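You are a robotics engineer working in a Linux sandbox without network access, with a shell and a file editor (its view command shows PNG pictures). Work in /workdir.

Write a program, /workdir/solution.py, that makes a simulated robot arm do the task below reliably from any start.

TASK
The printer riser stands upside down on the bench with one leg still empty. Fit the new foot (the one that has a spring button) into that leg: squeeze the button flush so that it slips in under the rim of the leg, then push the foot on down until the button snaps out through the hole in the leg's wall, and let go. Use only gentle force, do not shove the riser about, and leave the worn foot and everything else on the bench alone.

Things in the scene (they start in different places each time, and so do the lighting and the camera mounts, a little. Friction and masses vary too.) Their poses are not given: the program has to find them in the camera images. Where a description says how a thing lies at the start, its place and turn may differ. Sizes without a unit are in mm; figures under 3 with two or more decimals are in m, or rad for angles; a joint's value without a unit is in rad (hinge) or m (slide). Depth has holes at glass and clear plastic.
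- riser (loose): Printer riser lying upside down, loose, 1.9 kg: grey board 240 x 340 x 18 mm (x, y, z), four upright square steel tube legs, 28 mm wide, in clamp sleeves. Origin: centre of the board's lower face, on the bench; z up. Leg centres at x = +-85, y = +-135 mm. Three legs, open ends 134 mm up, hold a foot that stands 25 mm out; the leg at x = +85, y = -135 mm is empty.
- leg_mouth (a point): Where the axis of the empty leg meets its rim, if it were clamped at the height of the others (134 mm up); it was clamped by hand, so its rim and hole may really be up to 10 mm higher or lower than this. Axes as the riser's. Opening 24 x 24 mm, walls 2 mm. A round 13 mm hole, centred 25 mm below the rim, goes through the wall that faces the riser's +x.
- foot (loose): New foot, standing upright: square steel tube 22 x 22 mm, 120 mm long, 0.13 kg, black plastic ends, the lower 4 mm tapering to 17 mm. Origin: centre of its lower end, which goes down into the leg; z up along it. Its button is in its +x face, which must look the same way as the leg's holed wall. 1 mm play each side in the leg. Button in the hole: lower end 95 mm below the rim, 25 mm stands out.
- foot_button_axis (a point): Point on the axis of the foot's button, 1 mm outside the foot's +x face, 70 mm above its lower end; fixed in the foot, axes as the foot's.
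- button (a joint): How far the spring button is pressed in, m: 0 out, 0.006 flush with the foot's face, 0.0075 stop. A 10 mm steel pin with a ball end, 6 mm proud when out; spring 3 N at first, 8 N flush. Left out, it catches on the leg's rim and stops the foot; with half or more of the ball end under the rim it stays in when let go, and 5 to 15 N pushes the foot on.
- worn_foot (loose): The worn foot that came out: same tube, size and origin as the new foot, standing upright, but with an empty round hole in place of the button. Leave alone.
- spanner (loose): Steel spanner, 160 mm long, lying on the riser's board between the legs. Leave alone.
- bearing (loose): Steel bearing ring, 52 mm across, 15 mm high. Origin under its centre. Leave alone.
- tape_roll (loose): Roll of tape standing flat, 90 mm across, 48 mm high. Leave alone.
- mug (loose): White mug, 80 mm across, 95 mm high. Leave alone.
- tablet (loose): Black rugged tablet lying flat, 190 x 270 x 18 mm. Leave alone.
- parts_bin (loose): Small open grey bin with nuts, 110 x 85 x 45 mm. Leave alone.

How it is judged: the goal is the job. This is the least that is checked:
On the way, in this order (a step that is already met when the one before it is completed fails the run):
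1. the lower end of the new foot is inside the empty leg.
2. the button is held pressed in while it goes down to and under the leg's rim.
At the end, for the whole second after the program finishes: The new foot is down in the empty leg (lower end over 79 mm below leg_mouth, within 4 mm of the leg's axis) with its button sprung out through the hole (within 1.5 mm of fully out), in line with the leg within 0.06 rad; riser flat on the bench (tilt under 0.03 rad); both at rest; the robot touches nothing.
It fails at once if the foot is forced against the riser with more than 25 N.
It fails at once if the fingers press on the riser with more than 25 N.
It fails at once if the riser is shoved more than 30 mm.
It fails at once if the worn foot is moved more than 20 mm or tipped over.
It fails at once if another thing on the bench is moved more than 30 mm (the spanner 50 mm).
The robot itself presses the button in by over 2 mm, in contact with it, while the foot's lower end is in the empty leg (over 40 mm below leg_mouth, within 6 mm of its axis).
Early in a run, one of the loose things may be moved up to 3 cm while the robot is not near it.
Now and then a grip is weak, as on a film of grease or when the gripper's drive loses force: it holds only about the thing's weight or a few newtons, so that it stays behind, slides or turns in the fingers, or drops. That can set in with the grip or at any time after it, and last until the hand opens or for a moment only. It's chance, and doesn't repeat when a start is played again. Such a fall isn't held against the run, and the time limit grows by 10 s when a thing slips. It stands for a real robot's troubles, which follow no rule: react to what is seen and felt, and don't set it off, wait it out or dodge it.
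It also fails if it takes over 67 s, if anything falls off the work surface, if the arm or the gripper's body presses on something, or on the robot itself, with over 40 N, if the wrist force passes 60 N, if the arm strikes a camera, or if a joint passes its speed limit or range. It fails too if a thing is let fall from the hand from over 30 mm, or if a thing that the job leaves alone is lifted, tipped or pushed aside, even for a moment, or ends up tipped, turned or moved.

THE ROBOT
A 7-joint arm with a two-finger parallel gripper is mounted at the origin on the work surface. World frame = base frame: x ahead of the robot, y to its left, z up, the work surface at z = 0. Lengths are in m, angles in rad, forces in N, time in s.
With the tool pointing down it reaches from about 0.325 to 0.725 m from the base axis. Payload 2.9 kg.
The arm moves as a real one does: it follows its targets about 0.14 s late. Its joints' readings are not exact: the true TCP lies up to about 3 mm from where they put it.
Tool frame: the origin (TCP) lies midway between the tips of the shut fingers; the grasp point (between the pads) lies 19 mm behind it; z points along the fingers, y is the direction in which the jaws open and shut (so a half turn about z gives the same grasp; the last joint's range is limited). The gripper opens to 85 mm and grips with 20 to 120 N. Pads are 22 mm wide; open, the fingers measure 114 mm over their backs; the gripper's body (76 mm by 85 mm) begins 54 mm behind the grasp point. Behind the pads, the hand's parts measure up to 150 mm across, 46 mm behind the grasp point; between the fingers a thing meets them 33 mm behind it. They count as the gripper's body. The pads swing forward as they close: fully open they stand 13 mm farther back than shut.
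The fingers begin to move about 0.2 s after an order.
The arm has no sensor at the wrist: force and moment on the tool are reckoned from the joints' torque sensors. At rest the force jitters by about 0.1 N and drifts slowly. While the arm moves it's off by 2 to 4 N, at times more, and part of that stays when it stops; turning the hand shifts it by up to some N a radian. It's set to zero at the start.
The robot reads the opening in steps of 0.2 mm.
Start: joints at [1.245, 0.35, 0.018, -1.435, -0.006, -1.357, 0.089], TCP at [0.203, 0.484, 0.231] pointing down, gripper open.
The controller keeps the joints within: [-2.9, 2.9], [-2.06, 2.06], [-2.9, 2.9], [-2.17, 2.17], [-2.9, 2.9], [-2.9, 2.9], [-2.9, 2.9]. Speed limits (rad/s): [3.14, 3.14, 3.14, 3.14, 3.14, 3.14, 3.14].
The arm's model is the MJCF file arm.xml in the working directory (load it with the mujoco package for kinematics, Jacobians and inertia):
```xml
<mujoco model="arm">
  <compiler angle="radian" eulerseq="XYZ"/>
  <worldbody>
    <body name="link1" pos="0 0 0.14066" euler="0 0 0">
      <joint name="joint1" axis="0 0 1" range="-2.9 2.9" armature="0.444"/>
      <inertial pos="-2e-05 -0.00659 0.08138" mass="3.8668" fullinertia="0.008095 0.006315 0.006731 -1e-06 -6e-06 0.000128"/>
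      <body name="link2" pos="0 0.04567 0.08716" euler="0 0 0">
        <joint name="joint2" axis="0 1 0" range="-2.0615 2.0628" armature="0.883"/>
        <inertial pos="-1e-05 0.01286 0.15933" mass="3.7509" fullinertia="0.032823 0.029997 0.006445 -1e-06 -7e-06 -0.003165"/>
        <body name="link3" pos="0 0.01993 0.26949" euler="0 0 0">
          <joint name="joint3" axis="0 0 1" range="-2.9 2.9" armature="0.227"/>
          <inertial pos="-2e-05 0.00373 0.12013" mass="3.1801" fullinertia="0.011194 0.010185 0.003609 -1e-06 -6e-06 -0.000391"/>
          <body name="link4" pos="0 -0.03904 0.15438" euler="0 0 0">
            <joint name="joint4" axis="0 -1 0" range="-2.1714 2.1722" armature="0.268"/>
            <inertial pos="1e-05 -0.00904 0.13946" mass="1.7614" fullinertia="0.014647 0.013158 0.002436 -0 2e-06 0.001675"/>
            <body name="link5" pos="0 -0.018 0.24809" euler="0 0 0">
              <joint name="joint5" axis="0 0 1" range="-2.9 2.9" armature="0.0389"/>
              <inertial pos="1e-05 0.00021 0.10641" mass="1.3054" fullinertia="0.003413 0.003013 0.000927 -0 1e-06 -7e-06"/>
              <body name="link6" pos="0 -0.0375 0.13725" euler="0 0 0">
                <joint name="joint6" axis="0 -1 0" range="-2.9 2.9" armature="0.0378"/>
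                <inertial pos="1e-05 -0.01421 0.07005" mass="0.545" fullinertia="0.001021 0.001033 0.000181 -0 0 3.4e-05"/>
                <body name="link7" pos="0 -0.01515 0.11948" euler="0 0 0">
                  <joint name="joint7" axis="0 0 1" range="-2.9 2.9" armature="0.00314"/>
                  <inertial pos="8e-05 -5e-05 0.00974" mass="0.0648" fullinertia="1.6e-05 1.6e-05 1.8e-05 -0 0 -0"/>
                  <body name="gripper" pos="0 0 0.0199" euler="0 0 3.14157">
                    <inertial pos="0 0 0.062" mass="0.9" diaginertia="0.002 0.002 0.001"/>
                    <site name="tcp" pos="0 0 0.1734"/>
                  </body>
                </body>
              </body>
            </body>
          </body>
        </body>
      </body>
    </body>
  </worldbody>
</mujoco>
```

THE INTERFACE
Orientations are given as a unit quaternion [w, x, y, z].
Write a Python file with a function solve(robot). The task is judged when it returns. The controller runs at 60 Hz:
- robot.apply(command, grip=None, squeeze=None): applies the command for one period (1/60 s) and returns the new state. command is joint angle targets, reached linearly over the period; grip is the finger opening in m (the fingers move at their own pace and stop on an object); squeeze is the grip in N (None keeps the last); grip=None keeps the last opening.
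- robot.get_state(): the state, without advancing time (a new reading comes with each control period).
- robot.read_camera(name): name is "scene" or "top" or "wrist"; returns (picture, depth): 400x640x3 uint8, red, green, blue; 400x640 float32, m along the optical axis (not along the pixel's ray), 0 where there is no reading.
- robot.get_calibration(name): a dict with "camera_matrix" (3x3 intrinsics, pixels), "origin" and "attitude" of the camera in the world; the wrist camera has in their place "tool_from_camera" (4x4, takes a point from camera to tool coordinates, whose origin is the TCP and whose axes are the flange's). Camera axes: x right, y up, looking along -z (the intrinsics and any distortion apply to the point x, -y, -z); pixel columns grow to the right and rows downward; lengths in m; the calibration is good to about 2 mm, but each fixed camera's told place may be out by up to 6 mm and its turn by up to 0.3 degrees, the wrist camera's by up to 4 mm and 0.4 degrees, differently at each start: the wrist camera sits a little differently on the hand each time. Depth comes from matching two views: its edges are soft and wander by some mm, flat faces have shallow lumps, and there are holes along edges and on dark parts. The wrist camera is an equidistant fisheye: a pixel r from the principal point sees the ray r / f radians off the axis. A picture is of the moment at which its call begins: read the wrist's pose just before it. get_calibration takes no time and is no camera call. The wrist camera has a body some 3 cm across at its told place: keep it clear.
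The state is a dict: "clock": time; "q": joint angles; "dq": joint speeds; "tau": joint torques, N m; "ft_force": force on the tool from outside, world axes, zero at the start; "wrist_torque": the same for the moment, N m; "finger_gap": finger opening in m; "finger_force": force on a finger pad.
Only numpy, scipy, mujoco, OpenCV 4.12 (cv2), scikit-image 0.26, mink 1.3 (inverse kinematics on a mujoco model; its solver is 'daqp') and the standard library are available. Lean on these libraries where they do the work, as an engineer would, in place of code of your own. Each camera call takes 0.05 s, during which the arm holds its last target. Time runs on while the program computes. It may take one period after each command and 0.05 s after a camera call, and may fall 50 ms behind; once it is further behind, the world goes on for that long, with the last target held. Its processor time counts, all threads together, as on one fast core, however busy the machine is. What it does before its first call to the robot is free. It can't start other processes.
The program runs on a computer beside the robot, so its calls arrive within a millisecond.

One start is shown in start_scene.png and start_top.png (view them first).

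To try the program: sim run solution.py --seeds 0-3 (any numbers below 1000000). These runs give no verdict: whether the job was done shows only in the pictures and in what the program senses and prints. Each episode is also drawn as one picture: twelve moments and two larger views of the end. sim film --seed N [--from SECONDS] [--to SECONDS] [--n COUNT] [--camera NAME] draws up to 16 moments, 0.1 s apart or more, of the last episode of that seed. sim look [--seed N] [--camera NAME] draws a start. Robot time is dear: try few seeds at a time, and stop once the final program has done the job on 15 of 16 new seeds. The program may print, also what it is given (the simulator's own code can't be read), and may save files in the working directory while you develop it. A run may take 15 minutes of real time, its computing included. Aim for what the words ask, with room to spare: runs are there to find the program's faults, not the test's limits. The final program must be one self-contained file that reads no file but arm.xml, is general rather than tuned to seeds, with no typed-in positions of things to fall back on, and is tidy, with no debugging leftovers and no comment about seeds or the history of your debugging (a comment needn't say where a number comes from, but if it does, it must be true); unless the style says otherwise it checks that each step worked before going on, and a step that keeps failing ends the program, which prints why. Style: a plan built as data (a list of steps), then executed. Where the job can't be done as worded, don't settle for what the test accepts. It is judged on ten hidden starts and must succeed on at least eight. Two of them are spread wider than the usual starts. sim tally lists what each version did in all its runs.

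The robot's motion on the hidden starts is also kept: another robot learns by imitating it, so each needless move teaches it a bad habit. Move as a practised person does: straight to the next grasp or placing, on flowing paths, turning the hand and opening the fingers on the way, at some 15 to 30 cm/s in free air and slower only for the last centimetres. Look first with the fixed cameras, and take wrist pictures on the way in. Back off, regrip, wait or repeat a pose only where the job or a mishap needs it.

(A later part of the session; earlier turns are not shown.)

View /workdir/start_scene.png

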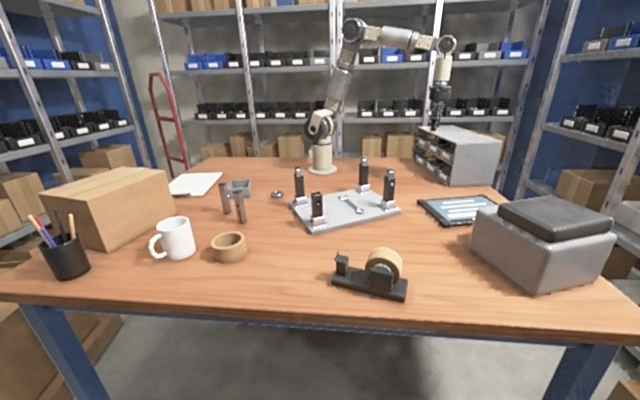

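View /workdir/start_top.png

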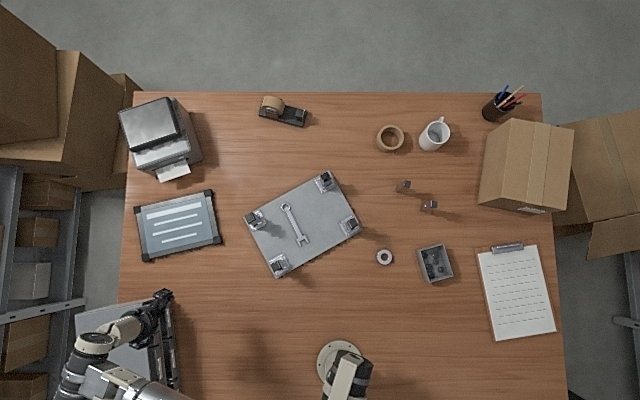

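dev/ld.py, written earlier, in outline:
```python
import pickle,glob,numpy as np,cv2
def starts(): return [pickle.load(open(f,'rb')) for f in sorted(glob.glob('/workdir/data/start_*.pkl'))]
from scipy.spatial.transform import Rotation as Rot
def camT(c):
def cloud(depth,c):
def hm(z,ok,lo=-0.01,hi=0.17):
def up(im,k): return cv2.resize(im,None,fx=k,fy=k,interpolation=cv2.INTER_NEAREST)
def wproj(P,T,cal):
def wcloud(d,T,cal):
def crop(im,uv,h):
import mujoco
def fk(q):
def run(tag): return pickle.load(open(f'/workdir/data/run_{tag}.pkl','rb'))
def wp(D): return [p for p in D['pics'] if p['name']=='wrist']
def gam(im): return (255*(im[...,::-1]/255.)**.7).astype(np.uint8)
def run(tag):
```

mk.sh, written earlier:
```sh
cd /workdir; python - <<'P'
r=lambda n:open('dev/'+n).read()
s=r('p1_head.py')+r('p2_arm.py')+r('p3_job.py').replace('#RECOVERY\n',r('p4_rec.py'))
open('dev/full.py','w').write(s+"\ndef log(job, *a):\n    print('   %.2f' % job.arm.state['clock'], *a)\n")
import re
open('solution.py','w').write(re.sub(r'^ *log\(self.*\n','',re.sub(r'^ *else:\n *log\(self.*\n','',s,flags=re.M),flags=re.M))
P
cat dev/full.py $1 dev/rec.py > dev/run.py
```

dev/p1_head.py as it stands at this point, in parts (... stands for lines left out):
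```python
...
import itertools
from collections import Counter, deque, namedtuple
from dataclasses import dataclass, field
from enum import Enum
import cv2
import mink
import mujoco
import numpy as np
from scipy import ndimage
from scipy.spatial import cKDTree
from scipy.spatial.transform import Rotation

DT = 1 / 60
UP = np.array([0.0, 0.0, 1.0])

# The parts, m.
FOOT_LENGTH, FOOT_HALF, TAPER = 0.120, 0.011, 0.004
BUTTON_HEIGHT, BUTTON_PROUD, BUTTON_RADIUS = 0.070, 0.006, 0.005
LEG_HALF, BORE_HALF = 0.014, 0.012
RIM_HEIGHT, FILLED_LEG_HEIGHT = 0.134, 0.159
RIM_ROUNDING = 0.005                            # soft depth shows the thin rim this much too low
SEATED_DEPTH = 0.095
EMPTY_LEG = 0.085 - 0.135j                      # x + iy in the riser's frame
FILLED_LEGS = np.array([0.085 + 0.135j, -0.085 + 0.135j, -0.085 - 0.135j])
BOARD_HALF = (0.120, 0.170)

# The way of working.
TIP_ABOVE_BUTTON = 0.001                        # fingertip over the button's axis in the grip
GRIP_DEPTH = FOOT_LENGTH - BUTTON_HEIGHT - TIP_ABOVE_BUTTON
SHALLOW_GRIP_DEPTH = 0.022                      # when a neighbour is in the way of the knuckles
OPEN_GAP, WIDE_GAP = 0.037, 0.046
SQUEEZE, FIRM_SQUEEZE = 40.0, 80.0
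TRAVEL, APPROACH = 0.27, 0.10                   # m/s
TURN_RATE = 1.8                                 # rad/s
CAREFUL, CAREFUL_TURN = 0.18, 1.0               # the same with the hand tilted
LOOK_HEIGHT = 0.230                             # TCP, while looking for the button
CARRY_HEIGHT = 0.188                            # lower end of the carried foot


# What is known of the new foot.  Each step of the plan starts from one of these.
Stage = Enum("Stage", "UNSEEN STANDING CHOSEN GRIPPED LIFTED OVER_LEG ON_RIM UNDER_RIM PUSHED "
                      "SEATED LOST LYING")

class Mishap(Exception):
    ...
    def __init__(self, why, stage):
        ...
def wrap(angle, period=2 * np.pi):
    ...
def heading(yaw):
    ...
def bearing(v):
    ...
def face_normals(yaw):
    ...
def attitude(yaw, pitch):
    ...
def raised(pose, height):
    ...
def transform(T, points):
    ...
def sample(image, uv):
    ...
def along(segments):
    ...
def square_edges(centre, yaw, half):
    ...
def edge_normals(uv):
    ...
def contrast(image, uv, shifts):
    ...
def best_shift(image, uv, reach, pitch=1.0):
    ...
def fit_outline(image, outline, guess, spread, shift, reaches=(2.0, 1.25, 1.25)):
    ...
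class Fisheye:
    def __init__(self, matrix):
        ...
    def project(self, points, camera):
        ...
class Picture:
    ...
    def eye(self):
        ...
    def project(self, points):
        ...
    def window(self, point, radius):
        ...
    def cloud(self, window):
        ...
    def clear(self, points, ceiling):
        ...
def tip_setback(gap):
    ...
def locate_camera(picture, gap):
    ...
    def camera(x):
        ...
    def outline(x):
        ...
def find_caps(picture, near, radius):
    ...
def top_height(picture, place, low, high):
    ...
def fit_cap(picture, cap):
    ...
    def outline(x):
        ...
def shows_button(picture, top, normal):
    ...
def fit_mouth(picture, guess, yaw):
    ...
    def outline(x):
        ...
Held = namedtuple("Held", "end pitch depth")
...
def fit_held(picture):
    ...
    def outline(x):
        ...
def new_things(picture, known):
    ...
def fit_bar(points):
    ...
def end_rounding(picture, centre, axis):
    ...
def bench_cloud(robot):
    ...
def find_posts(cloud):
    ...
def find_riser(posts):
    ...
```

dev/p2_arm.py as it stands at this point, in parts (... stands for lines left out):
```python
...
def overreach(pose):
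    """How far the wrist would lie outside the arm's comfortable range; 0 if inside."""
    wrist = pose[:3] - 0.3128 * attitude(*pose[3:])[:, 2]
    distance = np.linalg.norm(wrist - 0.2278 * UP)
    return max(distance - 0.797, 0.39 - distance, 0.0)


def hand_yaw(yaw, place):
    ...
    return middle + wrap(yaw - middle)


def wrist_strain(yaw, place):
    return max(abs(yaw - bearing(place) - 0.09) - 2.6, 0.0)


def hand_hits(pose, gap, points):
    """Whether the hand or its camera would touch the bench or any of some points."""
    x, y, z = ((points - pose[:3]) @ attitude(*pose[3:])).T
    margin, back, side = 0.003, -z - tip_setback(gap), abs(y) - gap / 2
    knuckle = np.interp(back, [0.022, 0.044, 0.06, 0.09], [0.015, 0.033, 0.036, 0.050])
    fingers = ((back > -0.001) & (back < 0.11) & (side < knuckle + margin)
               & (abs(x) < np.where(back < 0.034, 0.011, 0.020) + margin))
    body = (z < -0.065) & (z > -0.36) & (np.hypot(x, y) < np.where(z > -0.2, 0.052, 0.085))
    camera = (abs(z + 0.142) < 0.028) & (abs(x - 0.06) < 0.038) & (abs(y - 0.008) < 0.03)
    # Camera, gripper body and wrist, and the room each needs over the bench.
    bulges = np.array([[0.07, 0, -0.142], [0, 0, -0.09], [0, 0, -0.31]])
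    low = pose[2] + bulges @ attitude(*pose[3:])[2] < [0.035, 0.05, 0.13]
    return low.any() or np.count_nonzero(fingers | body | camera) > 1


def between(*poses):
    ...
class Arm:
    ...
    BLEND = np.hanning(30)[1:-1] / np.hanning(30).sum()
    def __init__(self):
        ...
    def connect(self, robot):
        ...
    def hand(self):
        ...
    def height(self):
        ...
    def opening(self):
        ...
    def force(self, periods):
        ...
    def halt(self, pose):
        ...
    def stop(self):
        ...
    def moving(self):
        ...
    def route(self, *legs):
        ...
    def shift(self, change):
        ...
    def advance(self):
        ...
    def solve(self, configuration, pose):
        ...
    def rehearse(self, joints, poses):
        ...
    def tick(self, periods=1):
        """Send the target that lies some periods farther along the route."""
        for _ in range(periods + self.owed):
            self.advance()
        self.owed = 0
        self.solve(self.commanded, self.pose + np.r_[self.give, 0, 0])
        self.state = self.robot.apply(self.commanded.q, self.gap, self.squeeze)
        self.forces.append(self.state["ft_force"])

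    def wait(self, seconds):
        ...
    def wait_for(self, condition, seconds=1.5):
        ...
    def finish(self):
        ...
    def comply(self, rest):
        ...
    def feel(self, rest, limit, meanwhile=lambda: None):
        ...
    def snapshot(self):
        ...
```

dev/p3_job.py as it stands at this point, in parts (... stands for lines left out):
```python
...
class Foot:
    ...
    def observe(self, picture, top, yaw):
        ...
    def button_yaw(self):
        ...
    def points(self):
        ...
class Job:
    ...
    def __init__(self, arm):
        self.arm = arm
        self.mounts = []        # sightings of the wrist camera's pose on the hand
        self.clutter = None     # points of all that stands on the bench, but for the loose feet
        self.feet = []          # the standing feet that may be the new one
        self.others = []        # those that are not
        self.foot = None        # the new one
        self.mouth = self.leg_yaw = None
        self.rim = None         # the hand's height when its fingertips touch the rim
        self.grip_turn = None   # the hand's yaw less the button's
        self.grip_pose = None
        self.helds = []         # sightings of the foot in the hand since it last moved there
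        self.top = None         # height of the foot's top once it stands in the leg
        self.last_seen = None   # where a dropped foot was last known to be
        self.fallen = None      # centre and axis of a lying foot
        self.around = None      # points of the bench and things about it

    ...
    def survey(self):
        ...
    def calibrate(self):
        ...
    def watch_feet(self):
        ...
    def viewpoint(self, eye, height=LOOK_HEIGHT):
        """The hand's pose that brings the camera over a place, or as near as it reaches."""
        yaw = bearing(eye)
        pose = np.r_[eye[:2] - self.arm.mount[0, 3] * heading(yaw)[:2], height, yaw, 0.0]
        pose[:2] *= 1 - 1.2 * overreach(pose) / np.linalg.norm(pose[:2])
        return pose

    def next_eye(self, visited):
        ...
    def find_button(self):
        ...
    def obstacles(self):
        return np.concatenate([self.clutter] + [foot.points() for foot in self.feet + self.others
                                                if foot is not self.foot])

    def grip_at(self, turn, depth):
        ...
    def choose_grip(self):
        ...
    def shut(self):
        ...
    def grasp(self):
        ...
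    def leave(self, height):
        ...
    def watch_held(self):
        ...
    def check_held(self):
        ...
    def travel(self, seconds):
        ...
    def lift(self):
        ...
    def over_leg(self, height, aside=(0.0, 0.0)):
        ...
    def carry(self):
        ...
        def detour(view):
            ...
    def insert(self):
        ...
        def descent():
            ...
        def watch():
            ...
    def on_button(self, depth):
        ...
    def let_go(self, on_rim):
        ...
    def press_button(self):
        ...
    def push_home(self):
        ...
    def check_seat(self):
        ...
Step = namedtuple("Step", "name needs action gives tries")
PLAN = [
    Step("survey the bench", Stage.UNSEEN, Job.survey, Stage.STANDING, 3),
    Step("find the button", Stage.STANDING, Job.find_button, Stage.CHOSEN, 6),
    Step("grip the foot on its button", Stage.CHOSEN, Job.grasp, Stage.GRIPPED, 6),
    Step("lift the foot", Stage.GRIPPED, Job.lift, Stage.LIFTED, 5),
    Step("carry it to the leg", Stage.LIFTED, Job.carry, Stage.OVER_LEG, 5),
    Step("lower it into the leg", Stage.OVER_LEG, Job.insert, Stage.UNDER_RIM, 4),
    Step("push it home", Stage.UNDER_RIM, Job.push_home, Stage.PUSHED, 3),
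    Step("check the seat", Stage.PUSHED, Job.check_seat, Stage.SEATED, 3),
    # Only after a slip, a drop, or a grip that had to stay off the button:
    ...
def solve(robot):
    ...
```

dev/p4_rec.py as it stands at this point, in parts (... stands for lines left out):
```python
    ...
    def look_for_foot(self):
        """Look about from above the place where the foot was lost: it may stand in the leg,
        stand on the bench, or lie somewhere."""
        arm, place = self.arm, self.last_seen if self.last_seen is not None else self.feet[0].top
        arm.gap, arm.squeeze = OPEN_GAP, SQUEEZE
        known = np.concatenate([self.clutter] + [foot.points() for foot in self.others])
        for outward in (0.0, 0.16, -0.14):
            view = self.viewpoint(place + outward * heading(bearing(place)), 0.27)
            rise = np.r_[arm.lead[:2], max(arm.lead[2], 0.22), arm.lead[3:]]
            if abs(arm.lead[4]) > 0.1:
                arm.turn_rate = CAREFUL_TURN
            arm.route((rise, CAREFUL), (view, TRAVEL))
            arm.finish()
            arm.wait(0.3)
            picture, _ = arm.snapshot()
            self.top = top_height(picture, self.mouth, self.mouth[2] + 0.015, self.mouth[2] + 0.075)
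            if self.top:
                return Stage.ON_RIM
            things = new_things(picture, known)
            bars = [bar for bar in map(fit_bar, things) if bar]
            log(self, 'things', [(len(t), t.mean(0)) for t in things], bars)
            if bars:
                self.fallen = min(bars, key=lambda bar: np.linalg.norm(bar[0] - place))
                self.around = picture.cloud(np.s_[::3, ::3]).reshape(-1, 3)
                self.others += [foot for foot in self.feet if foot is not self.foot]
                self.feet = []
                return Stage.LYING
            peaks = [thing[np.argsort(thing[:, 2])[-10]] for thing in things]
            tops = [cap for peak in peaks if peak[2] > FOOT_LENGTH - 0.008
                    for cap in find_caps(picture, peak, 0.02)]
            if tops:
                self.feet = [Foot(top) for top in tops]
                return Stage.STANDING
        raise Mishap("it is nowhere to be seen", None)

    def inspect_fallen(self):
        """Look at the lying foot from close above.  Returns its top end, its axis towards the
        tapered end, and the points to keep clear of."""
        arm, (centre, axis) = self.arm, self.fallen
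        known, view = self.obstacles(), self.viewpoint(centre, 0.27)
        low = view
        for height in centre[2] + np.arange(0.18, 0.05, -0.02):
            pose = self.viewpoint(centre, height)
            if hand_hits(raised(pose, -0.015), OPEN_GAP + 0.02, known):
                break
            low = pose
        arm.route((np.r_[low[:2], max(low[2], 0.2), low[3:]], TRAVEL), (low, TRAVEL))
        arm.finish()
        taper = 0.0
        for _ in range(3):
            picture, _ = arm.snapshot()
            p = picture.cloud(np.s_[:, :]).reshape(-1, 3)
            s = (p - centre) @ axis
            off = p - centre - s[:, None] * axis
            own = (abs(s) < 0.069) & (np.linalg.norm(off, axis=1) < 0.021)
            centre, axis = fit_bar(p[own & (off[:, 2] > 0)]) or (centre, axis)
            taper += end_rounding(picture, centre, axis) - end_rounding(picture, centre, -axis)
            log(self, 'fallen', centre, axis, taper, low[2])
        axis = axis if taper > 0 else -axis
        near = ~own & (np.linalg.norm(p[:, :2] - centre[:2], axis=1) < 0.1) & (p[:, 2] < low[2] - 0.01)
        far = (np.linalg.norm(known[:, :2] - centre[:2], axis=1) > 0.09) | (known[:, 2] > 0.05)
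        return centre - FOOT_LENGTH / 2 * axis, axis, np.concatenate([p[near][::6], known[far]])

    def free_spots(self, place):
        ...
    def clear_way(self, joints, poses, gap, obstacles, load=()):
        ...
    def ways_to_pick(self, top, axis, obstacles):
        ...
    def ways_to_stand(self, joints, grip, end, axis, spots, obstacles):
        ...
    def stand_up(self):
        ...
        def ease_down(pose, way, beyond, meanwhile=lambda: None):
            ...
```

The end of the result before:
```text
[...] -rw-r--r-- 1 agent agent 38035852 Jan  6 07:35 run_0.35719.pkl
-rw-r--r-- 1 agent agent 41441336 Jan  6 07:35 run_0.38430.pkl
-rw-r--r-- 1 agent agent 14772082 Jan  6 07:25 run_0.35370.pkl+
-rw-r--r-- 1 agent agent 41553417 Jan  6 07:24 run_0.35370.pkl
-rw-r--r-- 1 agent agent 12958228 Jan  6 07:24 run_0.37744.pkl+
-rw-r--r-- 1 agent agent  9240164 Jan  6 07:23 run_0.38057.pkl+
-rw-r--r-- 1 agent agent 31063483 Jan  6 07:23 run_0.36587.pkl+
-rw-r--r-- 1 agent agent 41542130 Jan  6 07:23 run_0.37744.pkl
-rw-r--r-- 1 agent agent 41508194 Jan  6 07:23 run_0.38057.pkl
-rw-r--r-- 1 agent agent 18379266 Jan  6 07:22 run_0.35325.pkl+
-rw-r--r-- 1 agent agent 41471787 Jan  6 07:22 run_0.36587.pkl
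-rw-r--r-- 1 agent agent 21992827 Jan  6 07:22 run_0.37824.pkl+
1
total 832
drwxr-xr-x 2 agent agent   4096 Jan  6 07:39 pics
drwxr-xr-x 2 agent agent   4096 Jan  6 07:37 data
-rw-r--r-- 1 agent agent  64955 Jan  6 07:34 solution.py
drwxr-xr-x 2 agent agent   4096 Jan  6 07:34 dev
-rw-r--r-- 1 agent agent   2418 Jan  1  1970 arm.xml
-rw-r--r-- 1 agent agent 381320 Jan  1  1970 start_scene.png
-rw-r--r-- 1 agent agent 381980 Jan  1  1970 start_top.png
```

```bash
cd /workdir && cat > dev/lift.py <<'E'
import sys,os,glob,re
sys.path.insert(0,'/workdir/dev'); os.chdir('/workdir')
from ld import *
import full as S
tags=sorted({re.search(r'run_(.*)\.pkl',f).group(1) for f in glob.glob('data/run_*.pkl')}, key=lambda t:os.path.getmtime(f'data/run_{t}.pkl'))
for tag in (sys.argv[1:] or tags):
    try: D=run(tag)
    except Exception as e: continue
    if 'mount' not in D: continue
    L=D['log']; ff=np.array([l['finger_force'] for l in L]); t=np.array([l['clock'] for l in L])
    if not (ff>25).any(): continue
    i=np.argmax(ff>25); T0=fk(L[i]['q']); lens=S.Fisheye(D['cal']['camera_matrix'])
    w=[k for k in range(i,len(L)) if t[k]<t[i]+.7]
    P=np.array([(fk(L[k]['q'])[:3,3]-T0[:3,3])@T0[:3,:3] for k in w])*1e3; F=np.array([(L[k]['ft_force']-L[i-20]['ft_force'])@T0[:3,:3] for k in w])
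    low=P[:,2]>-3
    hs=[(round(p['st']['clock']-t[i],2),S.fit_held(S.Picture(p['rgb'],p['d'],lens,D['mount']))) for p in wp(D) if t[i]<p['st']['clock']<t[i]+1.5]
    print(tag,'r %.2f'%np.hypot(*T0[:2,3]),'wander',abs(P[low]).max(0).round(1)[:2],'F',F[low].min(0).round(1),F[low].max(0).round(1),'pad',ff[w[8:]].min().round(1),[(a,round(h.depth*1e3,1),round(h.pitch,3)) for a,h in hs if h][:3])
E
python dev/lift.py 2>&1 | sed 's/np.float64//g'
```

```text
0.36379 r 0.46 wander [3.3 2.9] F [ -1.   -4.2 -11.8] [1.4 0.3 4.7] pad 41.6 [((0.27), (48.1), (-0.002)), ((0.58), (48.1), (-0.001)), ((0.9), (48.2), (-0.004))]
0.37074 r 0.70 wander [3.6 4.4] F [-1.1  0.1 -7.3] [2.5 6.5 4.6] pad 43.0 [((0.27), (48.0), (0.004)), ((0.58), (48.0), (0.0)), ((0.9), (48.0), (0.001))]
0.35771 r 0.54 wander [5.3 0.2] F [-1.6 -4.1 -9.5] [-0.5  0.3  4. ] pad 42.5 [((0.27), (47.7), (-0.002)), ((0.58), (47.6), (-0.006)), ((0.9), (47.7), (-0.001))]
0.34628 r 0.63 wander [3.7 4.7] F [-1.1 -0.5 -8.5] [1.6 4.5 4.3] pad 45.7 [((0.27), (47.4), (0.001)), ((0.58), (47.4), (0.001)), ((0.9), (47.4), (0.001))]
0.34308 r 0.56 wander [2.9 3.4] F [-0.8 -3.2 -8. ] [0.5 2.4 4.1] pad 42.4 [((0.27), (48.0), (-0.007)), ((0.58), (47.9), (-0.006)), ((0.9), (48.0), (-0.006))]
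0.35624 r 0.66 wander [3.3 2.2] F [-1.9 -0.1 -7.6] [0.2 2.6 3.2] pad 43.3 [((0.27), (48.5), (-0.001)), ((0.58), (48.4), (-0.007)), ((0.9), (48.4), (0.001))]
0.38340 r 0.63 wander [1.1 6.2] F [-2.2 -6.1 -9.3] [ 0.1 -0.7  3.9] pad 43.2 [((0.27), (47.7), (-0.0)), ((0.58), (47.7), (-0.004)), ((0.9), (47.7), (-0.004))]
0.34734 r 0.51 wander [2.3 6. ] F [-0.4 -1.2 -9. ] [1.9 4.8 3.8] pad 42.4 [((0.27), (47.9), (0.004)), ((0.58), (47.9), (0.001)), ((0.9), (47.9), (0.001))]
0.38309 r 0.58 wander [3.9 2.9] F [-1.4 -1.2 -8.3] [1.2 4.  4.2] pad 42.7 [((0.27), (47.8), (-0.001)), ((0.58), (47.7), (0.0)), ((0.9), (47.8), (-0.002))]
0.37824 r 0.65 wander [0.8 3.4] F [ -1.5  -6.2 -11.1] [0.7 1.9 5.3] pad 41.8 [((0.27), (47.6), (0.002)), ((0.58), (47.5), (-0.001)), ((0.9), (47.5), (0.0))]
0.35665 r 0.66 wander [3.2 4.1] F [-0.6 -1.5 -5.7] [2.1 2.3 4.5] pad 43.4 [((0.27), (47.7), (0.003)), ((0.58), (47.8), (0.003)), ((0.9), (47.8), (0.003))]
0.35325 r 0.60 wander [1.9 3.9] F [ -3.3  -3.4 -10.3] [0.4 1.5 4.5] pad 42.2 [((0.27), (48.3), (0.003)), ((0.58), (48.3), (0.001)), ((0.9), (48.3), (0.003))]
0.36587 r 0.56 wander [3.9 2.1] F [-1.2 -1.5 -8.6] [-0.3  2.8  4.9] pad 43.5 [((0.27), (47.4), (-0.001)), ((0.58), (47.4), (0.0)), ((0.9), (47.5), (-0.004))]
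0.38057 r 0.45 wander [2.9 0.8] F [ -1.7  -1.4 -10.5] [-0.2  4.4  0.4] pad 21.0 [((0.27), (48.0), (0.006)), ((0.58), (44.7), (0.036)), ((0.9), (44.7), (0.036))]
0.37744 r 0.66 wander [5.4 0.3] F [-1.9 -1.6 -8.7] [1.9 4.4 4.9] pad 42.6 [((0.27), (48.4), (0.003)), ((0.58), (48.2), (-0.002)), ((0.9), (48.2), (-0.0))]
0.35370 r 0.63 wander [4.7 3. ] F [-2.3 -1.4 -8.3] [0.2 5.4 4. ] pad 42.8 [((0.27), (47.6), (-0.003)), ((0.58), (47.6), (-0.006)), ((0.9), (47.6), (-0.003))]
0.38430 r 0.54 wander [1.6 4. ] F [ -0.4  -2.7 -14.2] [2.2 7.5 3.4] pad 41.6 [((0.48), (48.7), (-0.005)), ((0.93), (48.7), (-0.009)), ((1.25), (48.8), (-0.004))]
0.35719 r 0.43 wander [3.6 1.1] F [-1.4 -2.8 -8. ] [1.9 4.5 3.5] pad 26.1 [((0.48), (43.7), (0.034)), ((0.93), (43.6), (0.037)), ((1.25), (43.6), (0.034))]
0.36694 r 0.59 wander [2.4 3.2] F [-1.5 -6.5 -9.9] [0.4 0.4 3.2] pad 42.2 [((0.48), (48.5), (-0.001)), ((0.93), (48.5), (0.002)), ((1.25), (48.5), (-0.001))]
0.37986 r 0.55 wander [2.9 2.6] F [-1.8 -4.9 -9. ] [ 0.5 -0.1 -0.6] pad 12.9 [((0.48), (47.0), (0.028)), ((0.93), (46.9), (0.027)), ((1.25), (47.0), (0.026))]
```

```bash
cd /workdir && cat > dev/lift2.py <<'E'
import sys
sys.path.insert(0,'/workdir/dev')
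from ld import *
for tag in sys.argv[1:]:
    D=run(tag); L=D['log']; ff=np.array([l['finger_force'] for l in L]); i=np.argmax(ff>25); T0=fk(L[i]['q']); print(tag,T0[:3,3].round(3))
    for l in L[i-14:i+32]:
        T=fk(l['q']); print('%.2f'%l['clock'],((T[:3,3]-T0[:3,3])@T0[:3,:3]*1e3).round(1),((fk(l['qc'])[:3,3]-T0[:3,3])@T0[:3,:3]*1e3).round(1),((l['ft_force']-L[i-20]['ft_force'])@T0[:3,:3]).round(1),round(l['finger_gap']*1e3,1),round(l['finger_force'],1))
E
python dev/lift2.py 0.35719 0.37986 0.38057 0.36694
```

```text
0.35719 [ 0.42  -0.092  0.071]
3.90 [-0.1 -0.3 -0.5] [-0.2 -0.9  0.6] [ 0.3 -1.2  1.1] 37.0 0.0
3.92 [-0.  -0.3 -0.3] [-0.2 -0.9  0.6] [-0.2 -0.6  1.6] 37.0 0.0
3.93 [-0.  -0.3 -0.2] [-0.2 -0.9  0.6] [-0.1 -0.3  1.4] 37.0 0.0
3.95 [ 0.  -0.3 -0. ] [-0.2 -0.9  0.6] [-0.1 -0.1  1.1] 37.0 0.0
3.97 [ 0.  -0.3  0.1] [-0.2 -0.9  0.6] [-0.5 -0.7  1. ] 37.0 0.0
3.98 [ 0.1 -0.3  0.2] [-0.2 -0.9  0.6] [-0.5 -0.8  1.2] 37.0 0.0
4.00 [ 0.1 -0.2  0.2] [-0.2 -0.9  0.6] [-0.7 -0.8  1.2] 37.0 0.0
4.02 [ 0.1 -0.2  0.3] [-0.2 -0.9  0.6] [-0.7 -0.8  1.4] 37.0 0.0
4.03 [ 0.1 -0.2  0.3] [-0.2 -0.9  0.6] [-0.7 -0.9  1.3] 35.6 0.0
4.05 [ 0.1 -0.2  0.3] [-0.2 -0.9  0.6] [-0.6 -1.   1.6] 33.5 0.0
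4.07 [ 0.1 -0.2  0.4] [-0.2 -0.9  0.6] [-0.8 -0.9  1.6] 31.1 0.3
4.08 [ 0.2 -0.4  0.3] [-0.2 -0.9  0.6] [-1.  -2.9  0.6] 28.7 0.8
4.10 [ 0.3 -0.4  0.3] [-0.2 -0.9  0.6] [ 0.2 -2.  -1.3] 26.1 4.6
4.12 [ 0.2 -0.3  0.1] [-0.2 -0.9  0.6] [ 0.7  1.7 -2.7] 23.8 5.5
4.13 [0. 0. 0.] [-0.2 -0.9  0.6] [-0.   4.5  0. ] 21.6 32.9
4.15 [-0.1 -0.   0. ] [-0.2 -0.9  0.6] [ 0.1  0.6 -5.5] 21.6 43.4
4.17 [-0.  0.  0.] [-0.2 -0.9  0.5] [ 0.1 -0.5 -8. ] 21.6 43.7
4.18 [0. 0. 0.] [-0.2 -0.9  0.5] [ 0.4 -0.4 -7.6] 21.6 43.7
4.20 [-0. -0.  0.] [-0.2 -0.9  0.4] [ 0.4  0.1 -6.7] 21.6 43.5
4.22 [-0. -0.  0.] [-0.2 -0.9  0.3] [ 0.5 -0.1 -6.4] 21.6 43.5
4.23 [-0. -0.  0.] [-0.2 -0.9  0.1] [ 0.4  0.1 -7.5] 21.6 43.6
4.25 [-0. -0.  0.] [-0.2 -0.9 -0.3] [ 0.4 -0.1 -6.8] 21.6 43.6
4.27 [-0. -0.  0.] [-0.2 -0.9 -0.7] [ 0.3 -0.  -6.6] 21.6 43.5
4.28 [-0. -0.  0.] [-0.2 -0.9 -1.4] [ 0.1 -0.  -7.2] 21.6 43.6
4.30 [-0.  -0.1  0. ] [-0.2 -0.9 -2.2] [-0.   0.1 -7.1] 21.6 43.6
4.32 [-0.2 -0.1  0.1] [-0.2 -0.9 -3.2] [-0.6 -2.8 -3.2] 21.6 43.3
4.33 [-0.2 -0.   0.2] [-0.2 -0.9 -4.4] [-0.1 -1.2 -3.9] 21.6 43.4
4.35 [-0.2 -0.   0.2] [-0.2 -0.9 -5.8] [ 0.7 -0.9 -2.4] 21.6 42.9
4.37 [-0.2 -0.1  0.2] [-0.2 -0.9 -7.5] [ 0.5 -0.6 -1.6] 21.6 42.9
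4.38 [-0.2 -0.1  0.2] [-0.2 -0.9 -9.4] [ 0.5 -0.2 -1.2] 21.6 42.9
4.40 [-0.2 -0.1  0.2] [ -0.2  -0.9 -11.5] [ 1.1 -0.5 -0.9] 21.6 42.8
4.42 [-0.7  0.   0.1] [ -0.2  -0.9 -13.8] [ 1.9 -1.8  1.6] 21.6 42.6
4.43 [-1.6  0.4 -0.1] [ -0.2  -0.9 -16.4] [ 0.8 -1.4  3.4] 21.6 36.0
4.45 [-2.7  0.8 -0.6] [ -0.2  -0.9 -19.1] [0.1 0.1 3.5] 21.6 31.8
4.47 [-3.6  1.1 -1.6] [ -0.2  -0.9 -21.9] [-1.4  0.6  3.3] 21.6 29.4
4.48 [-4.2  1.4 -3. ] [ -0.2  -0.9 -24.9] [-1.1 -0.3 -1.3] 21.8 29.8
4.50 [-4.3  1.4 -4.9] [ -0.2  -0.9 -28. ] [-0.1 -0.5  3.2] 21.8 26.2
4.52 [-4.4  1.4 -6.7] [ -0.2  -0.9 -31.2] [-0.6  0.1  4.2] 21.8 26.1
4.53 [-4.4  1.4 -8.8] [ -0.2  -0.9 -34.5] [ 0.6 -0.3  5.2] 21.8 26.1
4.55 [ -4.3   1.4 -11.1] [ -0.2  -0.9 -37.8] [-0.   0.1  4.3] 21.8 26.1
4.57 [ -4.2   1.3 -13.6] [ -0.2  -0.8 -41.1] [-0.5 -0.2  4.3] 21.8 26.1
4.58 [ -4.1   1.3 -16.2] [ -0.2  -0.8 -44.4] [-1.1  0.4  3.1] 21.8 26.1
4.60 [ -4.    1.2 -18.9] [ -0.2  -0.8 -47.8] [0.  1.2 3.4] 21.8 26.1
4.62 [ -3.9   1.1 -21.8] [ -0.2  -0.8 -54.4] [-1.   0.3  3.5] 21.8 26.1
4.68 [ -3.5   1.  -34.2] [ -0.2  -0.8 -64.4] [-1.1  0.6  2.7] 21.8 26.1
4.70 [ -3.3   0.9 -37.2] [ -0.2  -0.8 -67.8] [-0.3 -0.   1.8] 21.8 26.1
0.37986 [ 0.463 -0.298  0.071]
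6.05 [-0.4  0.2 -0.5] [-0.2  0.5  0.6] [-0.3 -0.6  0.1] 37.0 0.0
6.07 [-0.4  0.2 -0.3] [-0.2  0.5  0.6] [-1.1 -0.8  0.3] 37.0 0.0
6.08 [-0.4  0.2 -0.1] [-0.2  0.5  0.6] [-1.8 -0.8  0.3] 37.0 0.0
6.10 [-0.4  0.2  0. ] [-0.2  0.5  0.6] [-1.3 -1.5 -0.1] 37.0 0.0
6.12 [-0.3  0.2  0.1] [-0.2  0.5  0.6] [-1.1 -1.6 -0.1] 37.0 0.0
6.13 [-0.3  0.1  0.2] [-0.2  0.5  0.6] [-0.8 -1.6 -0.4] 37.0 0.0
6.15 [-0.3  0.1  0.3] [-0.2  0.5  0.6] [-0.6 -1.4 -0.5] 37.0 0.0
6.17 [-0.3  0.1  0.3] [-0.2  0.5  0.6] [-0.6 -1.7 -0.2] 37.0 0.0
6.18 [-0.3  0.1  0.3] [-0.2  0.5  0.6] [-0.6 -1.7 -0. ] 35.6 0.0
6.20 [-0.3  0.1  0.4] [-0.2  0.5  0.6] [-0.6 -1.5 -0.2] 33.5 0.0
6.22 [-0.3  0.2  0.4] [-0.2  0.5  0.6] [-0.4 -1.4 -0.3] 31.1 0.7
6.23 [-0.5  0.6  0.3] [-0.2  0.5  0.6] [-0.1 -0.7 -1.8] 28.7 0.2
6.25 [-0.7  0.7  0.3] [-0.2  0.5  0.6] [-1.7 -1.8 -6.9] 26.1 4.5
6.27 [-0.5  0.5  0.1] [-0.2  0.5  0.6] [-1.7 -2.  -4.4] 23.8 5.6
6.28 [0. 0. 0.] [-0.2  0.5  0.6] [-1.8 -4.9 -2. ] 21.6 33.0
6.30 [ 0.1 -0.  -0. ] [-0.2  0.5  0.6] [-1.  -1.5 -6.9] 21.6 43.3
6.32 [ 0.1 -0.1 -0. ] [-0.2  0.5  0.6] [-1.  -1.3 -8.2] 21.6 43.5
6.33 [ 0.1 -0.  -0. ] [-0.2  0.5  0.6] [-0.9 -1.2 -8. ] 21.6 43.3
6.35 [ 0.1  0.  -0. ] [-0.2  0.5  0.5] [-0.9 -1.5 -8.2] 21.6 43.3
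6.37 [ 0.1 -0.  -0. ] [-0.2  0.5  0.3] [-0.9 -1.8 -9. ] 21.6 43.4
6.38 [ 0.1 -0.  -0. ] [-0.2  0.5  0.1] [-0.6 -1.7 -8.7] 21.6 43.4
6.40 [ 0.1 -0.  -0. ] [-0.2  0.5 -0.2] [-0.7 -1.6 -8.2] 21.6 43.4
6.42 [ 0.1 -0.  -0. ] [-0.2  0.5 -0.7] [-0.7 -1.8 -8.5] 21.6 43.5
6.43 [ 0.1 -0.  -0. ] [-0.2  0.5 -1.3] [-0.8 -2.2 -8.7] 21.6 43.5
6.45 [ 0.1 -0.  -0. ] [-0.2  0.5 -2.1] [-0.8 -2.1 -8.3] 21.6 43.4
6.47 [ 0.2 -0.   0.1] [-0.2  0.5 -3.1] [ 0.4 -0.1 -7. ] 21.6 43.1
6.48 [ 0.2 -0.   0.2] [-0.2  0.5 -4.3] [-0.8 -1.  -6.7] 21.6 43.1
6.50 [0.2 0.  0.2] [-0.2  0.5 -5.8] [-0.7 -1.  -5. ] 21.6 42.8
6.52 [0.2 0.  0.1] [-0.2  0.5 -7.4] [-1.  -0.6 -4.7] 21.6 41.2
6.53 [0.1 0.1 0.2] [-0.2  0.5 -9.3] [-0.3 -1.7 -5. ] 21.8 22.7
6.55 [-0.1  0.2  0.2] [ -0.2   0.5 -11.4] [-0.4 -2.1 -3.8] 21.8 17.2
6.57 [-0.5  0.4  0.2] [ -0.2   0.5 -13.8] [ 0.1 -1.6 -2.5] 21.8 15.0
6.58 [-1.2  0.9  0.2] [ -0.1   0.5 -16.3] [-0.1 -2.  -0.8] 21.8 13.8
6.60 [-1.9  1.6 -0. ] [ -0.1   0.5 -19. ] [-0.4 -3.3 -1.1] 21.8 13.3
6.62 [-2.6  2.2 -0.6] [ -0.1   0.5 -21.9] [ 0.5 -2.4 -0.6] 21.8 13.1
6.63 [-2.9  2.6 -1.7] [ -0.1   0.5 -24.9] [-0.1 -1.1 -0.7] 22.0 12.9
6.65 [-3.1  2.9 -3.1] [ -0.1   0.5 -28. ] [-0.6 -2.   2.2] 21.4 49.0
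6.67 [-3.3  3.2 -4.8] [ -0.1   0.5 -31.2] [-0.7 -1.1  3.7] 21.4 48.9
6.68 [-3.4  3.3 -6.8] [ -0.1   0.5 -34.4] [-1.8 -1.3  3.8] 21.4 48.8
6.70 [-3.4  3.5 -9.2] [ -0.1   0.5 -37.7] [-1.8 -0.5  3.5] 21.4 48.8
6.72 [ -3.3   3.5 -11.8] [ -0.1   0.5 -41.1] [-1.8 -0.4  2.4] 21.4 48.8
6.73 [ -3.1   3.4 -14.6] [ -0.1   0.5 -44.4] [-1.4 -1.5  1. ] 21.4 48.8
6.75 [ -2.8   3.3 -17.5] [ -0.1   0.5 -47.7] [-0.  -0.8  2. ] 21.4 48.8
6.77 [ -2.6   3.2 -20.5] [ -0.1   0.5 -54.4] [-0.9 -1.2  1.5] 21.4 48.8
6.83 [ -1.9   2.8 -33.2] [ -0.1   0.5 -64.4] [-2.4 -1.   1. ] 21.0 84.8
6.85 [ -1.7   2.6 -36.3] [ -0.1   0.5 -67.7] [-0.6 -0.1  0.1] 21.0 84.8
0.38057 [ 0.409 -0.198  0.072]
4.43 [-0.  -0.4 -0.7] [ 0.  -0.4  0.6] [ 0.9 -1.   0.3] 37.0 0.0
4.45 [ 0.  -0.4 -0.4] [ 0.  -0.4  0.6] [0.6 0.2 0.2] 37.0 0.0
4.47 [ 0.  -0.4 -0.2] [ 0.  -0.4  0.6] [ 0.4 -0.   0.2] 37.0 0.0
4.48 [ 0.  -0.4 -0.1] [ 0.  -0.4  0.6] [-0.2 -0.4  0.1] 37.0 0.0
4.50 [ 0.1 -0.4  0.1] [ 0.  -0.4  0.6] [-0.4 -0.6 -0.1] 37.0 0.0
4.52 [ 0.1 -0.4  0.2] [ 0.  -0.4  0.6] [-0.4 -1.  -0. ] 37.0 0.0
4.53 [ 0.1 -0.4  0.2] [ 0.  -0.4  0.6] [-0.4 -1.1  0. ] 37.0 0.0
4.55 [ 0.1 -0.4  0.3] [ 0.  -0.4  0.6] [-0.6 -1.  -0.2] 37.0 0.0
4.57 [ 0.1 -0.4  0.3] [ 0.  -0.4  0.6] [-0.4 -1.2 -0.3] 35.6 0.0
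4.58 [ 0.1 -0.4  0.4] [ 0.  -0.4  0.6] [-0.7 -1.  -0.1] 33.5 0.0
4.60 [ 0.1 -0.4  0.4] [ 0.  -0.4  0.6] [-0.8 -1.2 -0. ] 31.1 0.0
4.62 [ 0.1 -0.5  0.4] [ 0.  -0.4  0.6] [-0.7 -1.1 -0.2] 28.7 0.4
4.63 [ 0.2 -0.5  0.4] [ 0.  -0.4  0.6] [-1.3 -1.  -3.4] 26.1 3.8
4.65 [ 0.1 -0.3  0.2] [ 0.  -0.4  0.6] [-0.3  1.5 -4.8] 23.8 5.0
4.67 [0. 0. 0.] [ 0.  -0.4  0.6] [-1.1  4.4 -1.8] 21.6 33.6
4.68 [-0.  0.  0.] [ 0.  -0.4  0.6] [-1.5  0.1 -7.8] 21.6 44.0
4.70 [0.1 0.1 0. ] [ 0.  -0.4  0.6] [ -1.4  -1.  -10.5] 21.6 44.4
4.72 [0.1 0.1 0. ] [ 0.  -0.4  0.6] [-1.3 -1.1 -9.2] 21.6 44.4
4.73 [0.  0.1 0. ] [ 0.  -0.4  0.5] [-1.4 -0.7 -7.7] 21.6 44.1
4.75 [0. 0. 0.] [ 0.  -0.4  0.4] [-1.4 -0.  -9.1] 21.6 44.2
4.77 [ 0. -0.  0.] [ 0.  -0.4  0.1] [-0.8  0.2 -9.3] 21.6 44.3
4.78 [-0. -0.  0.] [ 0.  -0.4 -0.2] [-0.8  0.3 -8. ] 21.6 44.3
4.80 [-0.  0.  0.] [ 0.  -0.4 -0.6] [-0.7 -0.  -8. ] 21.6 44.3
4.82 [0. 0. 0.] [ 0.  -0.4 -1.3] [-0.8 -0.4 -9.4] 21.6 44.5
4.83 [0. 0. 0.] [ 0.  -0.4 -2.1] [-0.8 -0.5 -8.9] 21.6 44.4
4.85 [-0.  0.  0.] [ 0.  -0.4 -3.1] [-0.9 -0.6 -8.4] 21.6 44.4
4.87 [-0.1  0.   0.1] [ 0.  -0.4 -4.3] [-1.2 -1.3 -7.3] 21.6 44.5
4.88 [-0.1  0.1  0.1] [ 0.  -0.4 -5.7] [-0.7 -0.7 -7.1] 21.6 44.5
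4.90 [-0.1  0.1  0.1] [ 0.  -0.4 -7.4] [-0.6 -0.6 -6. ] 21.6 44.3
4.92 [-0.1  0.   0.1] [ 0.  -0.4 -9.3] [-0.4 -0.8 -5.3] 21.6 44.2
4.93 [-0.1  0.   0.1] [  0.   -0.4 -13.7] [-0.4 -0.6 -4.9] 21.6 44.1
5.00 [-2.9  0.8 -1.6] [  0.   -0.4 -21.9] [-1.7 -1.4 -3.5] 21.8 24.7
5.02 [-2.9  0.8 -2.9] [  0.1  -0.4 -24.9] [-0.2 -0.8  0.4] 21.8 21.6
5.03 [-3.   0.7 -4.1] [  0.1  -0.5 -28. ] [0.8 0.1 2.2] 21.8 21.0
5.05 [-3.4  0.7 -5.5] [  0.1  -0.5 -31.2] [-0.5 -1.5  3.1] 21.8 21.0
5.07 [-3.8  0.9 -7.3] [  0.2  -0.5 -34.5] [-0.3 -1.   3.6] 21.8 21.0
5.08 [-4.   1.1 -9.6] [  0.2  -0.5 -37.8] [ 0.2 -0.   2.4] 21.8 21.0
5.10 [ -4.1   1.2 -12.2] [  0.3  -0.6 -41.1] [ 0.3 -0.   2.4] 21.8 21.0
5.12 [ -4.1   1.3 -14.9] [  0.4  -0.6 -44.5] [ 0.3 -0.3  3.2] 21.8 21.0
5.13 [ -4.    1.3 -17.8] [  0.4  -0.6 -47.8] [-1.  -0.4  2.4] 21.8 21.0
5.15 [ -3.8   1.3 -20.7] [  0.5  -0.7 -51.2] [-0.  -1.   1.7] 21.8 21.0
5.17 [ -3.6   1.2 -23.7] [  0.6  -0.7 -54.5] [ 0.8 -0.1  1.9] 21.8 21.0
5.18 [ -3.4   1.2 -26.8] [  0.7  -0.8 -57.9] [-1.5 -1.2  2.1] 21.8 21.0
5.20 [ -3.2   1.1 -30. ] [  0.8  -0.8 -61.3] [-0.1  0.1  2.4] 21.8 21.0
5.22 [ -3.1   1.1 -33.2] [  0.9  -0.9 -64.6] [-0.3  0.4  3. ] 21.8 21.0
5.23 [ -3.    1.  -36.4] [  1.   -0.9 -68. ] [-1.8  0.5  1.8] 21.8 21.0
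0.36694 [ 0.526 -0.264  0.071]
5.53 [-0.1 -0.2 -0.6] [-0.1 -0.1  0.7] [-0.1 -0.6 -0.5] 37.0 0.0
5.55 [-0.1 -0.2 -0.3] [-0.1 -0.1  0.7] [-0.7 -0.3 -0.4] 37.0 0.0
5.57 [-0.  -0.2 -0.1] [-0.1 -0.1  0.7] [-0.  -0.4 -0.2] 37.0 0.0
5.58 [-0.  -0.1  0. ] [-0.1 -0.1  0.7] [-0.3 -0.6 -0.3] 37.0 0.0
5.60 [-0.  -0.1  0.1] [-0.1 -0.1  0.7] [-0.2 -0.9 -0.4] 37.0 0.0
5.62 [-0.  -0.1  0.2] [-0.1 -0.1  0.7] [-0.6 -1.   0. ] 37.0 0.0
5.63 [-0.  -0.1  0.3] [-0.1 -0.1  0.7] [-0.4 -1.3  0.3] 37.0 0.0
5.65 [-0.  -0.1  0.3] [-0.1 -0.1  0.7] [-0.5 -1.2  0.3] 37.0 0.0
5.67 [-0.  -0.   0.3] [-0.1 -0.1  0.7] [-0.5 -1.1  0.1] 35.6 0.0
5.68 [ 0.  -0.   0.4] [-0.1 -0.1  0.7] [ 0.  -0.9  0.1] 33.5 0.0
5.70 [ 0.  -0.   0.4] [-0.1 -0.1  0.7] [-0.2 -1.   0.1] 31.1 0.1
5.72 [0.1 0.3 0.4] [-0.1 -0.1  0.7] [-0.5 -0.2 -0.2] 28.7 0.3
5.73 [0.3 0.4 0.3] [-0.1 -0.1  0.7] [ 0.5 -1.5 -3.4] 26.1 3.7
5.75 [0.1 0.2 0.1] [-0.1 -0.1  0.7] [ 0.6 -2.1 -4.2] 23.8 5.4
5.77 [0. 0. 0.] [-0.1 -0.1  0.7] [-1.4 -6.5 -2.2] 21.6 33.3
5.78 [ 0.1  0.3 -0. ] [-0.1 -0.1  0.7] [-0.8 -2.2 -1.8] 21.6 42.7
5.80 [0.1 0.3 0. ] [-0.1 -0.1  0.7] [-0.8 -3.4 -9.9] 21.6 43.9
5.82 [ 0.   0.3 -0. ] [-0.1 -0.1  0.6] [-1.2 -2.8 -3.9] 21.6 43.0
5.83 [ 0.   0.3 -0. ] [-0.1 -0.1  0.5] [-0.8 -3.1 -4.8] 21.6 43.0
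5.85 [ 0.   0.3 -0. ] [-0.1 -0.1  0.4] [-0.2 -3.1 -8.2] 21.6 43.4
5.87 [ 0.   0.3 -0. ] [-0.1 -0.1  0.2] [-1. -3. -5.] 21.6 43.2
5.88 [ 0.1  0.3 -0. ] [-0.1 -0.1 -0.2] [-1.5 -2.8 -4.7] 21.6 43.1
5.90 [ 0.1  0.3 -0. ] [-0.1 -0.1 -0.6] [-1.3 -2.6 -7.1] 21.6 43.3
5.92 [ 0.1  0.3 -0. ] [-0.1 -0.1 -1.2] [-1.3 -2.6 -5.6] 21.6 43.2
5.93 [ 0.   0.3 -0. ] [-0.1 -0.1 -2. ] [-1.3 -2.6 -5.3] 21.6 43.3
5.95 [ 0.1  0.3 -0. ] [-0.1 -0.1 -3. ] [-1.3 -2.7 -6.6] 21.6 43.3
5.97 [ 0.1  0.3 -0. ] [-0.1 -0.1 -4.3] [-1.5 -2.7 -5.6] 21.6 43.2
5.98 [ 0.1  0.3 -0. ] [-0.1 -0.1 -5.7] [-1.4 -2.5 -5.6] 21.6 43.2
6.00 [ 0.1  0.3 -0. ] [-0.1 -0.1 -7.4] [-1.4 -2.6 -6.6] 21.6 43.3
6.02 [ 0.1  0.3 -0. ] [-0.1 -0.1 -9.3] [-1.1 -2.6 -5.7] 21.6 43.2
6.03 [ 0.   0.3 -0. ] [ -0.1  -0.1 -11.4] [-1.  -2.4 -5.9] 21.6 43.2
6.05 [ 0.1  0.3 -0. ] [ -0.1  -0.1 -13.7] [-1.1 -2.4 -6.1] 21.6 43.2
6.07 [-0.   0.2 -0. ] [ -0.1  -0.1 -16.2] [-0.1  0.1 -2.6] 21.6 42.8
6.08 [-0.3 -0.4 -0.1] [ -0.1  -0.1 -19. ] [0.4 0.4 0.5] 21.6 42.4
6.10 [-0.9 -1.3 -0.3] [ -0.1  -0.1 -21.8] [-0.5 -1.3  2.7] 21.6 42.2
6.12 [-1.7 -2.3 -0.7] [ -0.1  -0.1 -24.8] [-0.9 -0.5  2.7] 21.6 42.2
6.13 [-2.4 -3.2 -1.6] [ -0.1  -0.1 -27.9] [-0.6 -0.5  3.2] 21.6 42.2
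6.15 [-3.  -4.  -3.1] [ -0.1  -0.1 -31.1] [-0.5 -0.7  2.7] 21.6 42.2
6.17 [-3.3 -4.3 -5.1] [ -0.1  -0.1 -34.4] [-1.4 -2.2  5.1] 21.6 42.2
6.18 [-3.3 -4.1 -7.5] [ -0.1  -0.1 -37.7] [-0.1 -2.5  3. ] 21.6 42.2
6.20 [ -3.   -3.7 -10.3] [ -0.1  -0.1 -41. ] [-0.9 -1.2  2.8] 21.6 42.2
6.22 [ -2.8  -3.3 -13.3] [ -0.1  -0.1 -44.3] [ 0.2 -1.5  2.2] 21.6 42.2
6.23 [ -2.6  -2.8 -16.4] [ -0.1  -0.1 -47.7] [0.1 0.4 2.2] 21.6 42.2
6.25 [ -2.3  -2.5 -19.6] [ -0.1  -0.1 -54.3] [ 0.5 -1.4  1.2] 21.6 42.2
6.32 [ -1.6  -1.4 -32.4] [ -0.1  -0.1 -64.3] [-0.4 -0.6  1.1] 21.6 42.2
6.33 [ -1.4  -1.1 -35.6] [ -0.1  -0.1 -67.7] [-0.3 -1.7  0.2] 21.6 42.2
```

```bash
cd /workdir && python - <<'E'
def sub(f,a,b):
    s=open(f).read(); assert s.count(a)==1,(f,a,s.count(a)); open(f,'w').write(s.replace(a,b))
h,a,j,r='dev/p1_head.py','dev/p2_arm.py','dev/p3_job.py','dev/p4_rec.py'
sub(h,'BUTTON_HEIGHT, BUTTON_PROUD, BUTTON_RADIUS = 0.070, 0.006, 0.005','BUTTON_HEIGHT, BUTTON_RADIUS = 0.070, 0.005')
sub(h,'''# The way of working.
''','''# The arm.
SHOULDER_HEIGHT, HAND_LENGTH = 0.2278, 0.3128   # second joint over the bench, sixth behind the TCP
WRIST_RANGE = (0.39, 0.797)                     # comfortable distances between those two
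JOINT_SPEED = 2.8                               # rad/s

# The way of working.
''')
sub(a,'''    wrist = pose[:3] - 0.3128 * attitude(*pose[3:])[:, 2]
    distance = np.linalg.norm(wrist - 0.2278 * UP)
    return max(distance - 0.797, 0.39 - distance, 0.0)
''','''    wrist = pose[:3] - HAND_LENGTH * attitude(*pose[3:])[:, 2]
    distance = np.linalg.norm(wrist - SHOULDER_HEIGHT * UP)
    return abs(distance - np.clip(distance, *WRIST_RANGE))
''')
sub(a,'''        for _ in range(periods + self.owed):
            self.advance()
        self.owed = 0
        self.solve(self.commanded, self.pose + np.r_[self.give, 0, 0])
''','''        periods, self.owed = periods + self.owed, 0
        for _ in range(periods):
            self.advance()
        before, most = self.commanded.q, JOINT_SPEED * periods * DT
        self.solve(self.commanded, self.pose + np.r_[self.give, 0, 0])
        step = self.commanded.q - before
        self.commanded.update(before + step * most / max(abs(step).max(), most))
''')
sub(j,'''        yaw = bearing(eye)
        pose = np.r_[eye[:2] - self.arm.mount[0, 3] * heading(yaw)[:2], height, yaw, 0.0]
        pose[:2] *= 1 - 1.2 * overreach(pose) / np.linalg.norm(pose[:2])
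        return pose
''','''        yaw, rise = bearing(eye), height + HAND_LENGTH - SHOULDER_HEIGHT
        farthest = np.sqrt(WRIST_RANGE[1] ** 2 - rise ** 2) - 0.002
        radius = np.clip(np.linalg.norm(eye[:2]) - self.arm.mount[0, 3], NEAREST_VIEW, farthest)
        return np.r_[radius * heading(yaw)[:2], height, yaw, 0.0]
''')
sub(h,'''CARRY_HEIGHT = 0.188 ''','''NEAREST_VIEW = 0.36                             # TCP from the base axis, while looking
CARRY_HEIGHT = 0.188 ''')
sub(j,'''        self.grip_pose = None
''','''        self.grip_pose = None
        self.put_yaw = None     # the hand's yaw at the leg
        self.held = None        # how the foot sits in the hand
''')
sub(j,'''        self.helds = []         # sightings of the foot in the hand since it last moved there''','''        self.helds = []         # sightings of that since the foot last moved there''')
sub(j,'''        return np.concatenate([self.clutter] + [foot.points() for foot in self.feet + self.others
                                                if foot is not self.foot])
''','''        """Points of all that the hand must keep clear of.  The empty leg's thin walls hardly
        show in depth, so they are added from its known place."""
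        rim = square_edges(self.mouth, self.leg_yaw, LEG_HALF).reshape(-1, 3)
        return np.concatenate([self.clutter] + [rim + z * UP for z in np.arange(0.01, -0.1, -0.02)]
                              + [foot.points() for foot in self.feet + self.others
                                 if foot is not self.foot])
''')
sub(r,'''        known = np.concatenate([self.clutter] + [foot.points() for foot in self.others])
''','''        known = self.obstacles()
''')
sub(r,'''                self.others += [foot for foot in self.feet if foot is not self.foot]
''','''                tall = (self.around[:, 2] > 0.08) & (self.around[:, 2] < 0.18)
                self.clutter = np.concatenate([self.clutter, self.around[tall]])
                self.others += [foot for foot in self.feet if foot is not self.foot]
''')
sub(r,'''        known, view = self.obstacles(), self.viewpoint(centre, 0.27)
        low = view
''','''        known, low = self.obstacles(), self.viewpoint(centre)
''')
sub(r,'''            if hand_hits(raised(pose, -0.015), OPEN_GAP + 0.02, known):
                break
            low = pose
        arm.route((np.r_[low[:2], max(low[2], 0.2), low[3:]], TRAVEL), (low, TRAVEL))
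''','''            if hand_hits(raised(pose, -0.015), OPEN_GAP, known, margin=0.015):
                break
            low = pose
        arm.route((np.r_[low[:2], 0.25, low[3:]], TRAVEL), (low, CAREFUL))
''')
sub(a,'''def hand_hits(pose, gap, points):
    """Whether the hand or its camera would touch the bench or any of some points."""''','''def hand_hits(pose, gap, points, margin=0.003):
    """Whether the hand or its camera would touch the bench or come near any of some points."""''')
sub(a,'''    margin, back, side = 0.003, -z - tip_setback(gap), abs(y) - gap / 2
''','''    back, side = -z - tip_setback(gap), abs(y) - gap / 2
''')
sub(a,'''(np.hypot(x, y) < np.where(z > -0.2, 0.052, 0.085))
    camera = (abs(z + 0.142) < 0.028) & (abs(x - 0.06) < 0.038) & (abs(y - 0.008) < 0.03)''','''(np.hypot(x, y) < np.where(z > -0.2, 0.049, 0.082) + margin)
    camera = (abs(np.stack([x - 0.06, y - 0.008, z + 0.142], 1))
              < np.array([0.035, 0.027, 0.025]) + margin).all(1)''')
E
sh dev/mk.sh; sim run dev/run.py --seeds 13,16 2>&1 | grep -v -e drawn -e ' mouth '
```

```text
seed 13: ran (16.93 s)
  peaks (forces smoothed over 0.04 s; joint_speed as a share of its limit): {'wrist_N': 9.98, 'joint_speed': 0.27}
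  printed:
    tag 0.38057
       0.07 [0.6734 0.1435 0.134 ] 0.8127684273841296 [array([ 0.5306, -0.3399,  0.12  ]), array([ 0.4159, -0.1655,  0.12  ])]
       1.87 found [(array([ 0.5306, -0.3399,  0.12  ]), None, array([0., 0., 0., 0.])), (array([ 0.4067, -0.1981,  0.1187]), 0.8813469116842527, array([ 2., -1.,  0.,  0.]))]
       4.45 gripped 0.021581999999999997 True 0.04899999999999999 [-0.0003 -0.0002  0.0006]
       7.43 (0.05, (0, 0.037)) Held(end=array([-0.0012,  0.0007,  0.0717]), pitch=0.001439572407561354, depth=0.04834366189906044)
       11.50 touch True tips - seen -0.001227323127906077 sunk 0.07288366122884563 give [0. 0. 0.]
       12.02 let go True 0.04857132117096016
       14.72 pushed True 0.022256477531867963
       15.58 seat 0.022322887404080338
    The foot is fitted.
seed 16: ran (15.92 s)
  peaks (forces smoothed over 0.04 s; joint_speed as a share of its limit): {'wrist_N': 8.77, 'joint_speed': 0.56}
  printed:
    tag 0.35719
       0.07 [0.4194 0.0485 0.134 ] -2.1580039016640957 [array([ 0.5243, -0.3397,  0.12  ]), array([ 0.4196, -0.077 ,  0.12  ])]
       2.00 found [(array([ 0.5243, -0.3397,  0.12  ]), None, array([0., 0., 0., 0.])), (array([ 0.418 , -0.0926,  0.1188]), 1.1373909714055102, array([ 2., -3.,  0.,  0.]))]
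       4.13 gripped 0.021581999999999997 True 0.04899999999999999 [-0.0002 -0.0009  0.0006]
       6.88 (0.05, (0, -0.037)) Held(end=array([-0.0017,  0.0009,  0.0718]), pitch=-0.001201684490917948, depth=0.04823413009289161)
       10.77 touch True tips - seen -0.0010216101835170965 sunk 0.07278748009062548 give [0. 0. 0.]
       11.28 let go True 0.04841160349144355
       13.70 pushed True 0.022628773105546007
       14.57 seat 0.02225677113380206
    The foot is fitted.
2 run
```

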